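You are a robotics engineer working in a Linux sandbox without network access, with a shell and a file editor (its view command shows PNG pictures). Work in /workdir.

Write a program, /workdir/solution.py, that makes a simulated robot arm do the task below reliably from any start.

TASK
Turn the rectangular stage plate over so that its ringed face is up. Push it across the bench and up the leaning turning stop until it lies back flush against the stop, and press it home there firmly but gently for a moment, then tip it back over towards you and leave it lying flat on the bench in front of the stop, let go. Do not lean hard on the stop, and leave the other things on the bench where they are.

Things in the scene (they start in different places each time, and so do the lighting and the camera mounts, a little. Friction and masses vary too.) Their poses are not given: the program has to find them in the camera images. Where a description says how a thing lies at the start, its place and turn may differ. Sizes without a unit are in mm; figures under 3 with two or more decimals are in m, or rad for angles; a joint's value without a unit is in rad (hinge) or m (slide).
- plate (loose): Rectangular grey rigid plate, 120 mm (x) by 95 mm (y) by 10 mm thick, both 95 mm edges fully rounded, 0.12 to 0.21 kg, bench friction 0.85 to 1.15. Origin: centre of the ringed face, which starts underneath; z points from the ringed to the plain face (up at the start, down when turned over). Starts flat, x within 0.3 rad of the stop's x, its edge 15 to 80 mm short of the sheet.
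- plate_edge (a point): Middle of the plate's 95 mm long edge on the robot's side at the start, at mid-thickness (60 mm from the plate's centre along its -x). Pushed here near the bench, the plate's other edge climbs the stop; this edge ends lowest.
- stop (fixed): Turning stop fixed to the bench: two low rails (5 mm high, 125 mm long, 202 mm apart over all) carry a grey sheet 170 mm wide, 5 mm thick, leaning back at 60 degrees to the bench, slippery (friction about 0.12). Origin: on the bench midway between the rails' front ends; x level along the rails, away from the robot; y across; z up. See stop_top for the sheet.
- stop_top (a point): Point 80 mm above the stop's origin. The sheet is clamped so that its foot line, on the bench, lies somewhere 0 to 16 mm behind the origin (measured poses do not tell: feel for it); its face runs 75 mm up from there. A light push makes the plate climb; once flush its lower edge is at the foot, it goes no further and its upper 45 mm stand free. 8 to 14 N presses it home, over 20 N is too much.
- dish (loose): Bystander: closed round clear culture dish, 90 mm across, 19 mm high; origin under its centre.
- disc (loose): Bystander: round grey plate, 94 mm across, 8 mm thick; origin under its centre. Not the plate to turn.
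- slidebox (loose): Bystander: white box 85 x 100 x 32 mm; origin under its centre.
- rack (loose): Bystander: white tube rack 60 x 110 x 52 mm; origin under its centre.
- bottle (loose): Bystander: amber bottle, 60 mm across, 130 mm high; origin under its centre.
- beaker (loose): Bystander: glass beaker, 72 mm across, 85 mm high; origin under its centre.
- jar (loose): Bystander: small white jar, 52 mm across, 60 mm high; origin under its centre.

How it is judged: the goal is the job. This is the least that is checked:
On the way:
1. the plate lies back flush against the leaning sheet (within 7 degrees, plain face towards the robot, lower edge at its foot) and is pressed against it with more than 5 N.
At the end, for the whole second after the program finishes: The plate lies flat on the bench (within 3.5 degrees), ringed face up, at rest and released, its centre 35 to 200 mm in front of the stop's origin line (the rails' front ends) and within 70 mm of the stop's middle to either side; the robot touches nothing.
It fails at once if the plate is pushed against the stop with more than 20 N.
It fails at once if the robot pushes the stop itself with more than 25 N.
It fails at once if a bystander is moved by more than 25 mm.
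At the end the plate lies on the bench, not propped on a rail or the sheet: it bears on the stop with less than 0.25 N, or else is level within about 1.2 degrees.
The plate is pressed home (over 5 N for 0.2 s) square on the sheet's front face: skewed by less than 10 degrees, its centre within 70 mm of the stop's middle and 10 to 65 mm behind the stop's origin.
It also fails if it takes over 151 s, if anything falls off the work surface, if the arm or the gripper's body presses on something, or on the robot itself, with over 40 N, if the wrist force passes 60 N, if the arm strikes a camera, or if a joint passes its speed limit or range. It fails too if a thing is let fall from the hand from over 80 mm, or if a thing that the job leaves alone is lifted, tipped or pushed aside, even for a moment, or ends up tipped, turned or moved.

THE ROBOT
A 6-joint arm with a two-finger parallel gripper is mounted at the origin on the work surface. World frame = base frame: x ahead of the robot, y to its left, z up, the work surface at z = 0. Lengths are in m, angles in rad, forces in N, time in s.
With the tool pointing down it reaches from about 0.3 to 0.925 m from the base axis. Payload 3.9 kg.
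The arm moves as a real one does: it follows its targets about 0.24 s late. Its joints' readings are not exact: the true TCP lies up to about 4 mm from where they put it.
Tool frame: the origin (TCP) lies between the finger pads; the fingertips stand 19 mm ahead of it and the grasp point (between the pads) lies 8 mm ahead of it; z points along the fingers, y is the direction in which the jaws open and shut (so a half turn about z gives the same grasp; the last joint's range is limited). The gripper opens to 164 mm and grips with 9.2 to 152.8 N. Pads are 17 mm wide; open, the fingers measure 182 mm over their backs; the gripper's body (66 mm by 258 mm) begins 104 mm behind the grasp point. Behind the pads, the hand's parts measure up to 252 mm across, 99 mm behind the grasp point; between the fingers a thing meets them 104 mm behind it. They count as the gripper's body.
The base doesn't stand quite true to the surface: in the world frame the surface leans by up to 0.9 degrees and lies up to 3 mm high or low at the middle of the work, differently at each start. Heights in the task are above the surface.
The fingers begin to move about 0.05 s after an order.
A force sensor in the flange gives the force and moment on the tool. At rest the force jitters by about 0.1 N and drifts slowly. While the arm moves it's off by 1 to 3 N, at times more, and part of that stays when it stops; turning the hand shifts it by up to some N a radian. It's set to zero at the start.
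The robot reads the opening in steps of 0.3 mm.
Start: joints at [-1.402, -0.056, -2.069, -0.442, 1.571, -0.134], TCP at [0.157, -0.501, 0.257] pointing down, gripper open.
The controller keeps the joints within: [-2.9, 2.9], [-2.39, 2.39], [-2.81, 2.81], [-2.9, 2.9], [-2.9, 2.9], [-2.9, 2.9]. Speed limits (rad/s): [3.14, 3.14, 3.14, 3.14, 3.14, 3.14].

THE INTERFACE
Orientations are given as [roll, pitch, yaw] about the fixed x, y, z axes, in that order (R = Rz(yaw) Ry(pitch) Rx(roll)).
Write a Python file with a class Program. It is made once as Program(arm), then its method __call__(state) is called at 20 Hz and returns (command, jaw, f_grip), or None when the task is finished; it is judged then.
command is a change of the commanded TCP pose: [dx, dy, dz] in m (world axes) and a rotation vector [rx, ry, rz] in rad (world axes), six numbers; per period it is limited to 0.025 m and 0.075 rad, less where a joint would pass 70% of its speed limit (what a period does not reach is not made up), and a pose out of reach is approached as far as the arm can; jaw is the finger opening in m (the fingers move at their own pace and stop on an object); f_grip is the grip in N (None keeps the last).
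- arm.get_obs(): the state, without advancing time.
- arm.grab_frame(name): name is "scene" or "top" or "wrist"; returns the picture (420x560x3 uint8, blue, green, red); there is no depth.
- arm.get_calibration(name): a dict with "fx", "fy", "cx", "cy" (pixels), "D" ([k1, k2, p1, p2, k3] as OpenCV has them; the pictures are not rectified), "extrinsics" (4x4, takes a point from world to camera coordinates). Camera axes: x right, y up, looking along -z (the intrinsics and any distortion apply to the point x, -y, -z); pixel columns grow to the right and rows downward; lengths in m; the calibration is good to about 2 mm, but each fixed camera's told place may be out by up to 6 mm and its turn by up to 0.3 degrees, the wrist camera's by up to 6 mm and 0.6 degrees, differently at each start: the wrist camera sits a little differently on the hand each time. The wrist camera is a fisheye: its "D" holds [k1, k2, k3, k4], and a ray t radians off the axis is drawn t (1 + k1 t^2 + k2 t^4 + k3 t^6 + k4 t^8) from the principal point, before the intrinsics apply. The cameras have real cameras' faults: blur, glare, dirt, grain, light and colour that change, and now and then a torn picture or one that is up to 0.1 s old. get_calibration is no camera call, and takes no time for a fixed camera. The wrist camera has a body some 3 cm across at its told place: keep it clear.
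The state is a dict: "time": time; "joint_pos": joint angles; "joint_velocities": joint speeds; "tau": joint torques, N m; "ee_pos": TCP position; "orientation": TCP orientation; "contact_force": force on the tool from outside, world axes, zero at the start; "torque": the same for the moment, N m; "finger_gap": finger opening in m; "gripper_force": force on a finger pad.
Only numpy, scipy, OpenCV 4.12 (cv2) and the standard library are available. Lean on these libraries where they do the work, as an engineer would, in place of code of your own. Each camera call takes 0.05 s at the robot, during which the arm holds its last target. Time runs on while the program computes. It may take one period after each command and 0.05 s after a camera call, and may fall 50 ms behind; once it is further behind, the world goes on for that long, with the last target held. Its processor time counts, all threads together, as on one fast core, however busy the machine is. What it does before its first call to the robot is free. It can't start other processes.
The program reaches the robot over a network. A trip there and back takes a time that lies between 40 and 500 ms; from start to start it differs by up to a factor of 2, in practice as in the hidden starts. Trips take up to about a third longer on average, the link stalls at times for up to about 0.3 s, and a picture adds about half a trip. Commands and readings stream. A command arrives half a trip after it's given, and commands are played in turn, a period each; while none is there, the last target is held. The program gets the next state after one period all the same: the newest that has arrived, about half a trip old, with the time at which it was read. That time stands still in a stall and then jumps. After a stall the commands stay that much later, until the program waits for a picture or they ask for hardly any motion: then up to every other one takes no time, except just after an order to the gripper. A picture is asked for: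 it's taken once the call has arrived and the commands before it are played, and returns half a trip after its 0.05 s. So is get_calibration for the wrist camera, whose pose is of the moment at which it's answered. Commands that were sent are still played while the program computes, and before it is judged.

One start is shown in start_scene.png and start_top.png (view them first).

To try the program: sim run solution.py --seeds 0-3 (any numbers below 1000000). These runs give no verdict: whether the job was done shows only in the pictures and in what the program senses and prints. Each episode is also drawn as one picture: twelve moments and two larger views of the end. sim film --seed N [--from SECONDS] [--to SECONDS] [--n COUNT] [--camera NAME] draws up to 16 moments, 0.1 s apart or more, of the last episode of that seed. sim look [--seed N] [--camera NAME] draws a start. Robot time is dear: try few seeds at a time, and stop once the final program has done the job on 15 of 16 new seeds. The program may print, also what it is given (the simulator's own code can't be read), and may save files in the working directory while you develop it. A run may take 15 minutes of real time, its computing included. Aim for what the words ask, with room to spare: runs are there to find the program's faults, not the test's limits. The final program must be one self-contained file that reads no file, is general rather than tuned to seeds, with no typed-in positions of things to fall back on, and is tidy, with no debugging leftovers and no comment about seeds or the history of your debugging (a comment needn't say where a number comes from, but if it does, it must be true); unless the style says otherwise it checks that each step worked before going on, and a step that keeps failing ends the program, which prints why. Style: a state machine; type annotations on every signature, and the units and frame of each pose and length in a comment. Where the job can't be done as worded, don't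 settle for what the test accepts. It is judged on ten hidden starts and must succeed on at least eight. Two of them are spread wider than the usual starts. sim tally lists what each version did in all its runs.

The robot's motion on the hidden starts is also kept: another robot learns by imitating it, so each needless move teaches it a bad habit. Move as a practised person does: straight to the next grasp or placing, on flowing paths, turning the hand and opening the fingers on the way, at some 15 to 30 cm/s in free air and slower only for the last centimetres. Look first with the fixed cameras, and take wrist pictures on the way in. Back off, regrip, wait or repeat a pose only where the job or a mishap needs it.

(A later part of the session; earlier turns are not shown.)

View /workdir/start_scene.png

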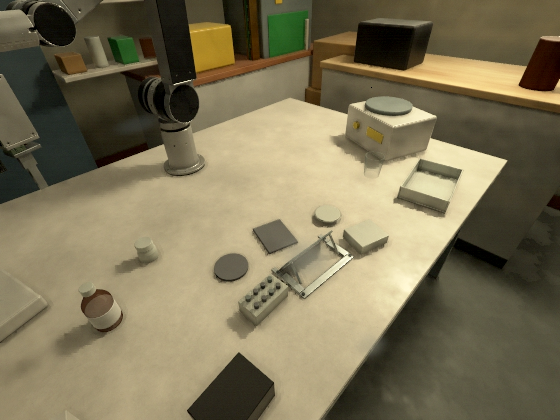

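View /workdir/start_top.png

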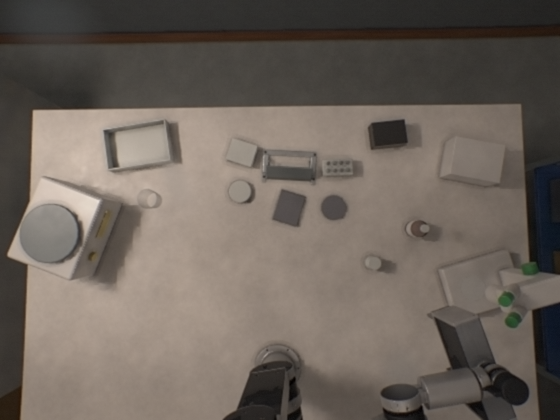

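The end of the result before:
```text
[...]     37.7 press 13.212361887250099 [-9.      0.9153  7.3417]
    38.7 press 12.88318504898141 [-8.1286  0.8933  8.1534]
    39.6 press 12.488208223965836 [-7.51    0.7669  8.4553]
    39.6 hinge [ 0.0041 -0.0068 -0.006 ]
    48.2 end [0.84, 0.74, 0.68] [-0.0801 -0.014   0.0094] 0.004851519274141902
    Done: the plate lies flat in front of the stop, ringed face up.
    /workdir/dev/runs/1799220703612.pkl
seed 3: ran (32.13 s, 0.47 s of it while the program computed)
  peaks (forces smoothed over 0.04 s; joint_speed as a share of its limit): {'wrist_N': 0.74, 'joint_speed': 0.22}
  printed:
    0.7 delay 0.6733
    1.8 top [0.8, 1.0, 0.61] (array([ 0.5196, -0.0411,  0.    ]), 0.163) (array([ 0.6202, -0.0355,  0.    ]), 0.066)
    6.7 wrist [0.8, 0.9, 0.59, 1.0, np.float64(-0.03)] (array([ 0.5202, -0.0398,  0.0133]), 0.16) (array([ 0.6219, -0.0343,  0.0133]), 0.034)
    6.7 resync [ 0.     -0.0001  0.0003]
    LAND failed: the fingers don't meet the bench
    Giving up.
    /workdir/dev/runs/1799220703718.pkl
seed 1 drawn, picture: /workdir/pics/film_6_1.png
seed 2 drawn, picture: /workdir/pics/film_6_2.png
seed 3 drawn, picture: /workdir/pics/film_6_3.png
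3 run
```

```bash
cd /workdir; cat > dev/lg.py <<'E'
import pickle,sys,numpy as np
np.set_printoptions(precision=2,suppress=True,linewidth=200)
d=pickle.load(open(sys.argv[1],'rb')); a,b,k=float(sys.argv[2]),float(sys.argv[3]),int(sys.argv[4])
for l in [l for l in d['log'] if a<=l['time']<=b][::k]: print('%.2f'%l['time'],l['tag'],l['cp']*1e3,l['ee_pos']*1e3,l['contact_force'],'%.1f %.1f'%(l['finger_gap']*1e3,l['gripper_force']), '%.2f'%l['joint_pos'][2])
E
python3 dev/lg.py dev/runs/1799220703938.pkl 33.8 48.5 3
cat > dev/v.py <<'E'
import sys,pickle,glob; sys.path.insert(0,'dev')
from src import *
def view(d,i):
    n,im,st,tag=d['pics'][i]; P=Pose(st['ee_pos'],Rotation.from_euler('xyz',st['orientation']))
    return View(im,{**d['lens'],'extrinsics':d['mount']@np.linalg.inv(P.matrix())}),P
if __name__=='__main__':
  T=[]
  for f in sys.argv[1:]:
    d=pickle.load(open(f,'rb')); v,P=view(d,1); k=4
    big=cv2.resize(d['pics'][1][1],None,fx=k,fy=k,interpolation=cv2.INTER_CUBIC)
    _,pl,ft=d['notes']['wrist']
    pts=np.vstack([Frame(*pl).to_world(OUTLINE[::2]),Frame(*ft).to_world([(0,y,0) for y in np.linspace(-.085,.085,12)])]+[[P.point([.0085,s*y,.019])] for s in (-1,1) for y in (.0275,.0365)])
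    for q in ((v.project(pts)+.5)*k).astype(int): cv2.circle(big,tuple(q),1,(0,0,255),-1)
    T.append(big[70*k:245*k,190*k:350*k])
  while len(T)%3: T.append(T[0]*0)
  cv2.imwrite('dev/m.png',np.vstack([np.hstack(T[i:i+3]) for i in range(0,len(T),3)]))
E
python3 dev/v.py dev/runs/1799220703{938,612,718}.pkl
```

View /workdir/dev/m.png

```text
33.80 SEAT [650.74  53.49  25.84] [649.98  53.3   25.79] [ 0.61  9.9  -1.38] 55.0 0.5 -1.85
33.96 SEAT [650.89  53.53  25.84] [650.15  53.34  25.79] [ 0.53  9.86 -1.58] 55.0 0.5 -1.85
34.11 SEAT [651.04  53.57  25.84] [650.29  53.38  25.79] [ 0.5   9.95 -1.77] 55.0 0.5 -1.85
34.26 SEAT [651.19  53.61  25.84] [650.44  53.41  25.79] [ 0.64  9.78 -1.5 ] 55.0 0.5 -1.85
34.39 SEAT [651.35  53.65  25.84] [650.58  53.44  25.79] [ 0.49  9.78 -1.44] 55.0 0.5 -1.85
34.56 SEAT [651.5   53.69  25.84] [650.74  53.51  25.79] [ 0.55  9.65 -1.27] 55.0 0.5 -1.85
34.69 SEAT [651.65  53.73  25.84] [650.84  53.53  25.77] [ 0.1   9.68 -0.97] 55.0 0.8 -1.85
34.84 SEAT [651.8   53.77  25.84] [650.9   53.54  25.73] [-1.24  9.09  0.14] 55.0 1.6 -1.85
35.01 PRESS [652.09  53.85  26.09] [650.96  53.56  25.68] [-3.25  8.54  1.76] 55.0 2.7 -1.85
35.15 PRESS [652.09  53.85  26.09] [651.01  53.58  25.64] [-4.55  8.43  3.03] 55.0 3.6 -1.85
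35.31 PRESS [652.09  53.85  26.09] [651.05  53.58  25.62] [-6.28  8.16  4.38] 55.0 4.4 -1.84
35.45 PRESS [652.09  53.85  26.09] [651.09  53.59  25.6 ] [-7.66  7.9   5.65] 55.0 5.2 -1.84
35.61 PRESS [652.09  53.85  26.09] [651.13  53.59  25.6 ] [-8.61  7.68  5.75] 55.0 5.7 -1.84
35.75 PRESS [652.09  53.85  26.09] [651.14  53.6   25.6 ] [-9.05  7.68  5.9 ] 55.0 5.9 -1.84
35.91 PRESS [652.09  53.85  26.09] [651.14  53.6   25.6 ] [-9.2   7.64  5.9 ] 55.0 6.0 -1.84
36.05 PRESS [651.75  53.76  26.02] [651.15  53.6   25.6 ] [-9.26  7.58  5.87] 55.0 6.0 -1.84
36.21 PRESS [651.75  53.76  26.02] [651.15  53.6   25.6 ] [-9.02  7.48  5.8 ] 55.0 6.0 -1.84
36.36 PRESS [651.75  53.76  26.02] [651.15  53.61  25.6 ] [-9.34  7.71  5.93] 55.0 6.0 -1.84
36.51 PRESS [651.75  53.76  26.02] [651.15  53.6   25.6 ] [-9.31  7.59  5.95] 55.0 6.0 -1.84
36.66 PRESS [651.75  53.76  26.02] [651.14  53.6   25.6 ] [-9.32  7.44  5.94] 55.0 6.0 -1.84
36.81 PRESS [651.75  53.76  26.02] [651.15  53.6   25.6 ] [-9.31  7.58  6.05] 55.0 6.0 -1.84
36.95 PRESS [651.75  53.76  26.02] [651.15  53.6   25.6 ] [-9.15  7.35  5.81] 55.0 6.0 -1.84
37.11 PRESS [651.41  53.67  25.95] [651.14  53.6   25.59] [-9.28  7.69  6.02] 55.0 6.0 -1.84
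37.24 PRESS [651.41  53.67  25.95] [651.15  53.6   25.61] [-9.14  7.64  5.98] 55.0 6.0 -1.84
37.41 PRESS [651.41  53.67  25.95] [651.15  53.6   25.6 ] [-9.04  7.6   5.95] 55.0 6.0 -1.84
37.55 PRESS [651.41  53.67  25.95] [651.14  53.6   25.6 ] [-9.23  7.64  5.98] 55.0 6.0 -1.84
37.70 PRESS [651.41  53.67  25.95] [651.14  53.61  25.6 ] [-9.23  7.55  6.  ] 55.0 6.0 -1.84
37.85 PRESS [651.41  53.67  25.95] [651.15  53.6   25.6 ] [-9.21  7.59  5.91] 55.0 6.0 -1.84
38.01 PRESS [651.41  53.67  25.95] [651.15  53.6   25.61] [-9.02  7.54  5.83] 55.0 6.0 -1.84
38.15 PRESS [651.08  53.58  25.89] [651.15  53.6   25.6 ] [-9.    7.74  5.96] 55.0 6.0 -1.84
38.30 PRESS [651.08  53.58  25.89] [651.14  53.6   25.59] [-9.28  7.68  5.92] 55.0 6.0 -1.84
38.46 PRESS [651.08  53.58  25.89] [651.15  53.6   25.6 ] [-9.12  7.65  6.13] 55.0 6.0 -1.84
38.60 PRESS [651.08  53.58  25.89] [651.15  53.6   25.6 ] [-9.26  7.73  5.99] 55.0 6.0 -1.84
38.76 PRESS [651.08  53.58  25.89] [651.13  53.6   25.57] [-8.45  7.62  7.09] 55.0 5.7 -1.84
38.91 PRESS [651.08  53.58  25.89] [651.12  53.6   25.56] [-8.23  7.79  7.27] 55.0 5.7 -1.84
39.05 PRESS [651.08  53.58  25.89] [651.12  53.6   25.54] [-8.21  7.57  7.23] 55.0 5.7 -1.84
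39.21 PRESS [650.75  53.49  25.82] [651.12  53.6   25.55] [-8.15  7.71  7.43] 55.0 5.6 -1.84
39.35 PRESS [650.75  53.49  25.82] [651.11  53.6   25.55] [-8.16  7.73  7.55] 55.0 5.6 -1.84
39.51 PRESS [650.75  53.49  25.82] [651.11  53.6   25.54] [-8.12  7.54  7.5 ] 55.0 5.6 -1.84
39.66 PRESS [650.75  53.49  25.82] [651.11  53.61  25.54] [-8.3   7.58  7.48] 55.0 5.6 -1.84
39.81 PRESS [650.75  53.49  25.82] [651.09  53.6   25.52] [-7.58  7.77  8.3 ] 55.0 5.5 -1.84
39.96 PRESS [650.75  53.49  25.82] [651.08  53.61  25.5 ] [-7.42  7.61  8.56] 55.0 5.4 -1.84
40.11 PRESS [650.75  53.49  25.82] [651.07  53.6   25.51] [-7.04  7.66  7.9 ] 55.0 5.1 -1.84
40.24 PRESS [650.5   53.42  25.77] [651.07  53.6   25.51] [-6.8   7.67  7.69] 55.0 5.0 -1.84
40.41 PRESS [650.5   53.42  25.77] [651.06  53.6   25.51] [-6.95  7.57  7.82] 55.0 5.0 -1.84
40.55 PRESS [650.5   53.42  25.77] [651.06  53.6   25.51] [-6.83  7.78  7.85] 55.0 5.0 -1.84
40.71 PRESS [650.5   53.42  25.77] [651.07  53.61  25.51] [-6.96  7.89  7.8 ] 55.0 5.0 -1.84
40.85 PRESS [650.5   53.42  25.77] [651.03  53.59  25.52] [-5.92  7.83  6.96] 55.0 4.5 -1.85
41.01 PRESS [650.5   53.42  25.77] [651.01  53.61  25.53] [-4.99  7.97  6.46] 55.0 4.1 -1.85
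41.16 PRESS [650.5   53.42  25.77] [651.01  53.61  25.54] [-4.88  7.82  6.5 ] 55.0 4.0 -1.85
42.00 GRIP [650.21  53.35  26.18] [651.01  53.61  25.54] [-4.83  7.8   6.54] 55.0 4.0 -1.85
42.16 GRIP [647.95  52.74  31.69] [651.01  53.61  25.54] [-4.82  7.76  6.26] 55.0 4.0 -1.85
42.30 GRIP [648.64  52.93  46.72] [651.01  53.6   25.54] [-4.73  7.89  6.13] 55.0 4.0 -1.85
42.45 GRIP [657.32  55.24  67.92] [651.01  53.6   25.54] [-5.    7.89  6.56] 55.0 4.0 -1.85
42.60 GRIP [673.05  59.44  89.08] [650.89  53.63  25.65] [-1.05  9.54  0.74] 55.4 1.6 -1.85
42.75 GRIP [691.99  64.49 104.31] [648.98  53.57  27.67] [ 1.93 10.25 -1.75] 73.6 0.0 -1.84
42.91 GRIP [708.25  68.83 110.89] [648.75  53.28  37.06] [ 2.   10.29 -2.39] 97.0 0.0 -1.80
43.06 GRIP [716.81  71.11 112.03] [654.01  54.38  52.95] [ 1.2   9.51 -2.34] 119.4 0.0 -1.71
43.21 GRIP [718.36  71.53 112.06] [665.86  57.11  72.45] [ 1.9  10.72 -2.44] 133.8 0.0 -1.56
43.36 GRIP [718.36  71.53 112.06] [682.01  61.19  90.26] [ 2.62 10.46 -1.76] 134.8 0.0 -1.38
43.50 GRIP [718.36  71.53 112.06] [697.75  65.43 102.48] [ 3.98 10.66 -2.35] 134.8 0.0 -1.20
43.66 GRIP [718.36  71.53 112.06] [710.28  69.15 109.18] [ 4.13 10.27 -3.54] 134.8 0.0 -1.04
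43.80 GRIP [718.36  71.53 112.06] [715.58  70.92 111.3 ] [ 4.   10.56 -3.94] 130.7 0.0 -0.96
43.95 GRIP [718.36  71.53 112.06] [717.58  71.47 112.09] [ 3.37 10.16 -3.99] 110.4 0.0 -0.93
44.11 TIP [718.36  71.53 112.06] [718.16  71.41 112.18] [ 3.33 10.05 -4.01] 94.6 20.0 -0.91
44.25 TIP [718.07  71.45 112.26] [718.21  71.46 112.09] [ 2.66 10.09 -4.4 ] 94.6 20.0 -0.91
44.41 TIP [716.86  71.13 113.07] [718.23  71.52 112.01] [ 2.37  9.99 -4.52] 94.6 20.0 -0.91
44.56 TIP [714.22  70.42 114.76] [718.25  71.55 111.97] [ 2.25  9.97 -4.32] 94.6 20.0 -0.91
44.71 TIP [709.74  69.23 117.43] [718.26  71.55 111.96] [ 2.17 10.07 -4.78] 94.6 20.0 -0.91
44.85 TIP [703.13  67.46 120.92] [718.28  71.55 111.79] [ 2.28  9.73 -4.34] 94.6 20.0 -0.91
45.01 TIP [694.18  65.07 124.82] [717.68  71.56 112.1 ] [ 3.61 10.22 -5.07] 94.6 20.0 -0.93
45.16 TIP [682.81  62.04 128.45] [715.89  71.46 113.3 ] [ 3.67 10.37 -4.55] 94.6 20.0 -0.97
45.31 TIP [669.09  58.38 131.03] [712.91  70.68 115.28] [ 4.42 10.67 -5.62] 94.6 20.0 -1.04
45.46 TIP [653.27  54.16 131.97] [708.29  69.33 118.08] [ 3.79 10.75 -5.02] 94.6 20.0 -1.14
45.60 TIP [636.11  49.59 130.56] [702.1   67.52 121.32] [ 4.3  10.33 -4.29] 94.6 20.0 -1.26
45.75 TIP [618.26  44.82 126.42] [693.4   64.99 124.84] [ 3.94 10.07 -3.49] 94.6 20.0 -1.41
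45.90 TIP [597.44  39.27 118.54] [682.51  61.79 127.52] [ 3.3  10.57 -2.77] 94.6 20.0 -1.58
46.06 TIP [578.39  34.19 109.13] [669.12  57.64 128.25] [ 2.17 10.88 -0.21] 94.6 20.0 -1.79
46.20 TIP [561.8   29.76  98.26] [655.53  53.55 127.63] [ 1.49 10.48  4.55] 94.9 9.2 -1.98
46.36 TIP [549.31  26.43  86.47] [636.27  48.48 125.63] [ 1.05 10.06  1.33] 94.9 9.2 -2.15
46.51 TIP [539.95  23.93  74.31] [615.62  43.37 121.83] [0.14 9.94 1.95] 94.9 9.2 -2.27
46.66 TIP [533.16  22.12  62.45] [595.12  38.26 115.45] [-0.67 10.3   2.23] 94.9 9.2 -2.35
46.81 TIP [528.66  20.92  51.59] [576.5   33.98 106.18] [0.31 9.42 1.1 ] 94.9 9.2 -2.40
46.95 TIP [526.01  20.21  42.24] [561.92  29.92  96.12] [ 0.17 10.84  1.2 ] 94.9 9.2 -2.42
47.11 TIP [524.68  19.86  34.71] [549.17  26.38  84.16] [ 1.58 10.56  1.23] 94.9 9.2 -2.42
47.25 TIP [524.14  19.71  29.11] [540.43  23.56  72.91] [ 1.44 10.4   1.78] 94.9 9.2 -2.43
47.41 TIP [523.99  19.68  25.37] [532.48  21.59  59.96] [2.22 9.29 1.34] 94.9 9.2 -2.42
47.56 TIP [523.99  19.68  23.28] [528.59  20.66  49.79] [2.9 9.9 0.5] 94.9 9.2 -2.41
47.70 TIP [524.01  19.68  22.44] [526.28  20.15  41.49] [1.88 9.97 0.39] 94.9 9.2 -2.40
47.86 TIP [524.01  19.68  22.31] [524.85  19.87  34.13] [ 1.71 10.01  0.67] 94.9 9.2 -2.39
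48.00 TIP [524.01  19.68  22.31] [524.22  19.76  29.23] [1.38 9.65 0.99] 94.9 9.2 -2.38
48.16 LEAVE [524.01  19.68  22.31] [524.    19.74  25.55] [1.19 9.53 0.33] 94.9 9.2 -2.38
48.31 LEAVE [524.01  19.68  22.42] [523.98  19.73  23.6 ] [ 0.83 10.19  0.43] 94.9 9.2 -2.37
48.46 LEAVE [523.86  19.64  27.81] [523.97  19.73  22.71] [ 1.15 10.11  0.61] 94.9 9.2 -2.37
```

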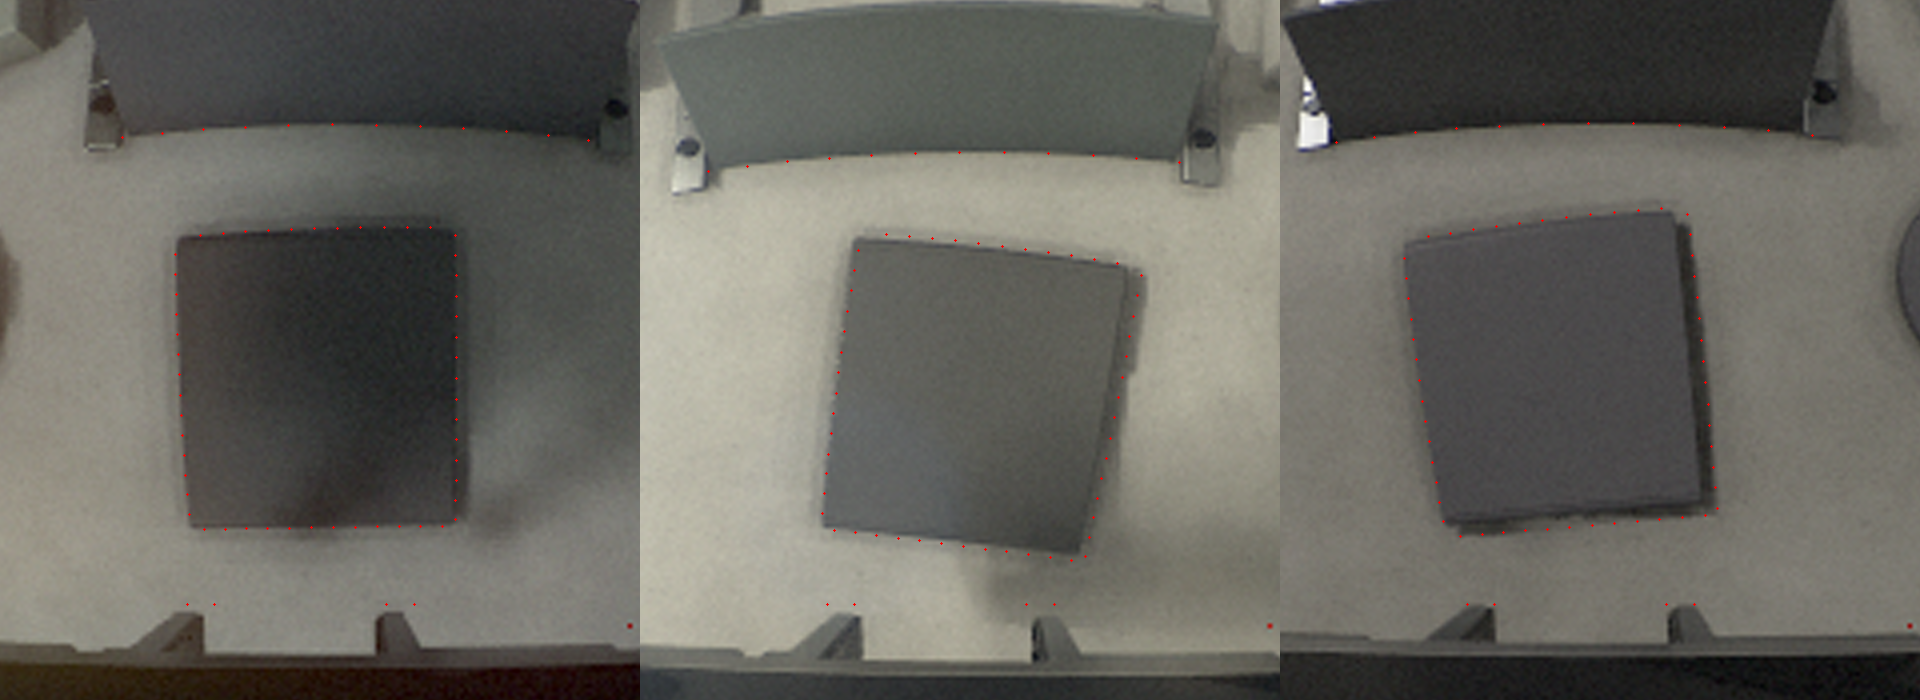

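```bash
cd /workdir; python3 dev/lg.py dev/runs/1799220703938.pkl 18.3 25 3;  python3 dev/lg.py dev/runs/1799220703612.pkl 18.4 20 2; python3 - <<'E'
import pickle,cv2,numpy as np
I=[]
for f in ('938','612'):
    d=pickle.load(open('dev/runs/1799220703%s.pkl'%f,'rb'))
    I.append(np.hstack([cv2.resize(p[1][70:260,160:400],None,fx=3,fy=3,interpolation=cv2.INTER_CUBIC) for p in d['pics'][2:4]]))
cv2.imwrite('dev/m.png',np.vstack(I))
E
```

View /workdir/dev/m.png

View /workdir/pics/film_6_2.png

```text
18.35 LAND [479.32   7.76  21.97] [479.3    7.76  22.68] [ 2.41 10.36 -0.28] 55.0 0.0 -2.37
18.51 LAND [479.32   7.76  21.82] [479.31   7.76  22.53] [ 1.83 10.3   0.29] 55.0 0.3 -2.37
18.66 LAND [479.32   7.76  21.66] [479.35   7.75  22.43] [ 0.99 10.48  2.53] 55.0 1.4 -2.37
18.79 PUSH [479.37   7.77  24.36] [479.37   7.75  22.34] [-0.51 10.53  5.28] 55.0 2.9 -2.37
18.95 PUSH [480.13   7.97  24.37] [479.4    7.75  22.26] [-2.22 10.76  8.97] 55.0 4.7 -2.37
19.11 PUSH [482.38   8.57  24.39] [479.42   7.75  22.18] [-4.69 10.68 13.04] 55.0 6.7 -2.37
19.26 PUSH [486.63   9.71  24.43] [479.43   7.75  22.14] [-5.6  10.75 14.45] 55.0 7.5 -2.37
19.41 PUSH [493.13  11.44  24.49] [478.81   7.81  22.56] [ 2.96 10.03 -0.45] 55.0 0.2 -2.37
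19.56 PUSH [501.89  13.78  24.57] [478.63   7.87  23.06] [ 2.43 10.03 -0.98] 55.0 0.0 -2.37
19.70 PUSH [512.74  16.67  24.67] [480.38   7.73  23.92] [ 1.54  9.8  -0.87] 55.0 0.0 -2.37
19.86 PUSH [525.35  20.04  24.79] [483.83   8.49  24.73] [ 1.97  9.9  -1.36] 55.0 0.0 -2.36
20.00 PUSH [539.28  23.75  24.92] [488.21   9.87  24.64] [ 1.72 10.38 -1.19] 55.0 0.0 -2.35
20.16 PUSH [553.98  27.67  25.06] [495.37  11.93  24.54] [ 0.39 10.84 -0.48] 55.0 0.5 -2.32
20.30 PUSH [568.88  31.65  25.2 ] [503.7   14.21  24.44] [ 0.91 10.06 -2.02] 55.0 0.3 -2.30
20.45 PUSH [583.38  35.52  25.33] [514.74  17.13  24.56] [ 1.61 10.12 -2.02] 55.0 0.3 -2.27
20.61 PUSH [596.92  39.13  25.46] [528.13  20.69  24.71] [ 0.81  9.35 -1.7 ] 55.0 0.3 -2.23
20.76 PUSH [608.99  42.35  25.57] [542.02  24.38  24.85] [ 0.97  9.65 -1.54] 55.0 0.3 -2.19
20.90 PUSH [619.18  45.07  25.66] [555.26  27.93  24.64] [-0.5   8.7  -2.48] 55.0 1.0 -2.15
21.05 PUSH [627.2   47.21  25.74] [570.38  31.92  25.11] [ 0.6   9.63 -1.92] 55.0 0.7 -2.10
21.21 PUSH [632.93  48.74  25.79] [585.38  35.95  25.31] [ 0.44  9.89 -2.03] 55.0 0.6 -2.06
21.36 PUSH [636.48  49.68  25.83] [598.48  39.46  25.43] [ 0.73  9.79 -1.91] 55.0 0.5 -2.02
21.51 PUSH [638.16  50.13  25.84] [610.11  42.58  25.59] [ 1.05 10.13 -2.15] 55.0 0.4 -1.98
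21.66 PUSH [638.58  50.24  25.84] [619.73  45.17  25.63] [ 1.11 10.23 -1.34] 55.0 0.5 -1.95
21.81 SEAT [638.69  50.27  25.84] [627.25  47.2   25.67] [ 1.22 10.13 -1.08] 55.0 0.5 -1.92
21.95 SEAT [638.84  50.31  25.84] [632.37  48.59  25.71] [ 1.09  9.87 -1.99] 55.0 0.5 -1.91
22.11 SEAT [638.99  50.35  25.84] [635.94  49.54  25.75] [ 1.24 10.31 -1.61] 55.0 0.5 -1.90
22.26 SEAT [639.14  50.39  25.84] [637.6   49.98  25.76] [ 1.36 10.16 -1.56] 55.0 0.5 -1.89
22.41 SEAT [639.29  50.43  25.84] [638.28  50.17  25.77] [ 0.86 10.1  -1.48] 55.0 0.5 -1.89
22.56 SEAT [639.44  50.47  25.84] [638.6   50.25  25.78] [ 1.09  9.81 -1.23] 55.0 0.5 -1.89
22.71 SEAT [639.59  50.51  25.84] [638.81  50.31  25.79] [ 0.91 10.18 -1.49] 55.0 0.5 -1.89
22.84 SEAT [639.74  50.55  25.84] [638.96  50.34  25.79] [ 1.   10.22 -1.22] 55.0 0.5 -1.89
23.00 SEAT [639.89  50.59  25.84] [639.13  50.39  25.79] [ 0.8  10.16 -1.28] 55.0 0.5 -1.89
23.15 SEAT [640.04  50.63  25.84] [639.28  50.43  25.79] [ 0.59 10.27 -1.08] 55.0 0.5 -1.88
23.31 SEAT [640.2   50.67  25.84] [639.44  50.48  25.78] [ 0.96  9.98 -1.31] 55.0 0.5 -1.88
23.46 SEAT [640.35  50.71  25.84] [639.6   50.53  25.79] [ 0.88 10.31 -1.3 ] 55.0 0.5 -1.88
23.60 SEAT [640.5   50.75  25.84] [639.74  50.57  25.79] [ 1.01 10.27 -1.33] 55.0 0.5 -1.88
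23.75 SEAT [640.65  50.79  25.84] [639.89  50.6   25.79] [ 0.96 10.35 -1.35] 55.0 0.5 -1.88
23.91 SEAT [640.8   50.83  25.84] [640.05  50.65  25.79] [ 1.04 10.23 -1.42] 55.0 0.5 -1.88
24.06 SEAT [640.95  50.88  25.84] [640.19  50.69  25.78] [ 0.98 10.25 -1.69] 55.0 0.5 -1.88
24.21 SEAT [641.1   50.92  25.84] [640.35  50.72  25.79] [ 0.88 10.13 -1.5 ] 55.0 0.5 -1.88
24.35 SEAT [641.25  50.96  25.84] [640.49  50.76  25.8 ] [ 0.81 10.05 -1.1 ] 55.0 0.5 -1.88
24.51 SEAT [641.4   51.    25.84] [640.65  50.79  25.79] [ 1.04 10.36 -1.62] 55.0 0.5 -1.88
24.66 SEAT [641.55  51.04  25.84] [640.8   50.84  25.79] [ 0.99 10.18 -1.75] 55.0 0.5 -1.88
24.81 SEAT [641.7   51.08  25.84] [640.95  50.89  25.79] [ 1.2  10.24 -1.49] 55.0 0.5 -1.88
24.95 SEAT [641.85  51.12  25.84] [641.08  50.93  25.78] [ 0.99 10.2  -1.57] 55.0 0.5 -1.88
18.43 LAND [441.26  58.48  20.98] [441.24  58.49  21.66] [-0.14  2.51  0.42] 55.0 0.0 -2.47
18.52 LAND [441.26  58.48  20.86] [441.24  58.49  21.53] [-0.14  2.71  0.39] 55.0 0.1 -2.47
18.62 LAND [441.26  58.48  20.73] [441.27  58.51  21.42] [-0.11  2.32  1.29] 55.0 0.5 -2.47
18.72 LAND [441.26  58.48  20.6 ] [441.3   58.5   21.34] [-0.77  2.37  2.42] 55.0 1.1 -2.47
18.82 PUSH [441.27  58.48  23.3 ] [441.32  58.51  21.23] [-1.66  2.28  4.5 ] 55.0 2.1 -2.47
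18.92 PUSH [441.45  58.43  23.3 ] [441.35  58.52  21.15] [-2.74  2.18  6.7 ] 55.0 3.2 -2.47
18.97 PUSH [442.1   58.26  23.31] [441.37  58.52  21.11] [-3.2   2.31  7.78] 55.0 3.8 -2.47
18.97 PUSH [443.44  57.91  23.32] [441.37  58.52  21.11] [-3.2   2.31  7.78] 55.0 3.8 -2.47
19.22 PUSH [445.63  57.34  23.34] [441.39  58.53  21.03] [-4.42  1.83  8.84] 55.0 4.4 -2.47
19.32 PUSH [448.79  56.51  23.37] [440.92  58.55  21.47] [0.51 2.69 0.8 ] 55.0 0.3 -2.47
19.43 PUSH [452.98  55.42  23.41] [440.3   58.58  21.76] [ 0.27  2.27 -0.43] 55.0 0.0 -2.47
19.52 PUSH [458.2   54.06  23.46] [440.4   58.58  22.2 ] [ 0.16  2.42 -0.28] 55.0 0.0 -2.47
19.62 PUSH [464.42  52.43  23.52] [441.04  58.55  22.61] [-0.63  2.48 -0.18] 55.0 0.0 -2.47
19.72 PUSH [471.58  50.56  23.58] [442.11  58.35  23.03] [-0.23  1.93 -0.31] 55.0 0.0 -2.47
19.82 PUSH [479.57  48.47  23.66] [444.09  57.94  23.61] [-0.26  2.53 -0.17] 55.0 0.0 -2.46
19.93 PUSH [488.28  46.2   23.74] [446.36  57.36  23.62] [-0.71  2.73 -0.61] 55.0 0.0 -2.46
```

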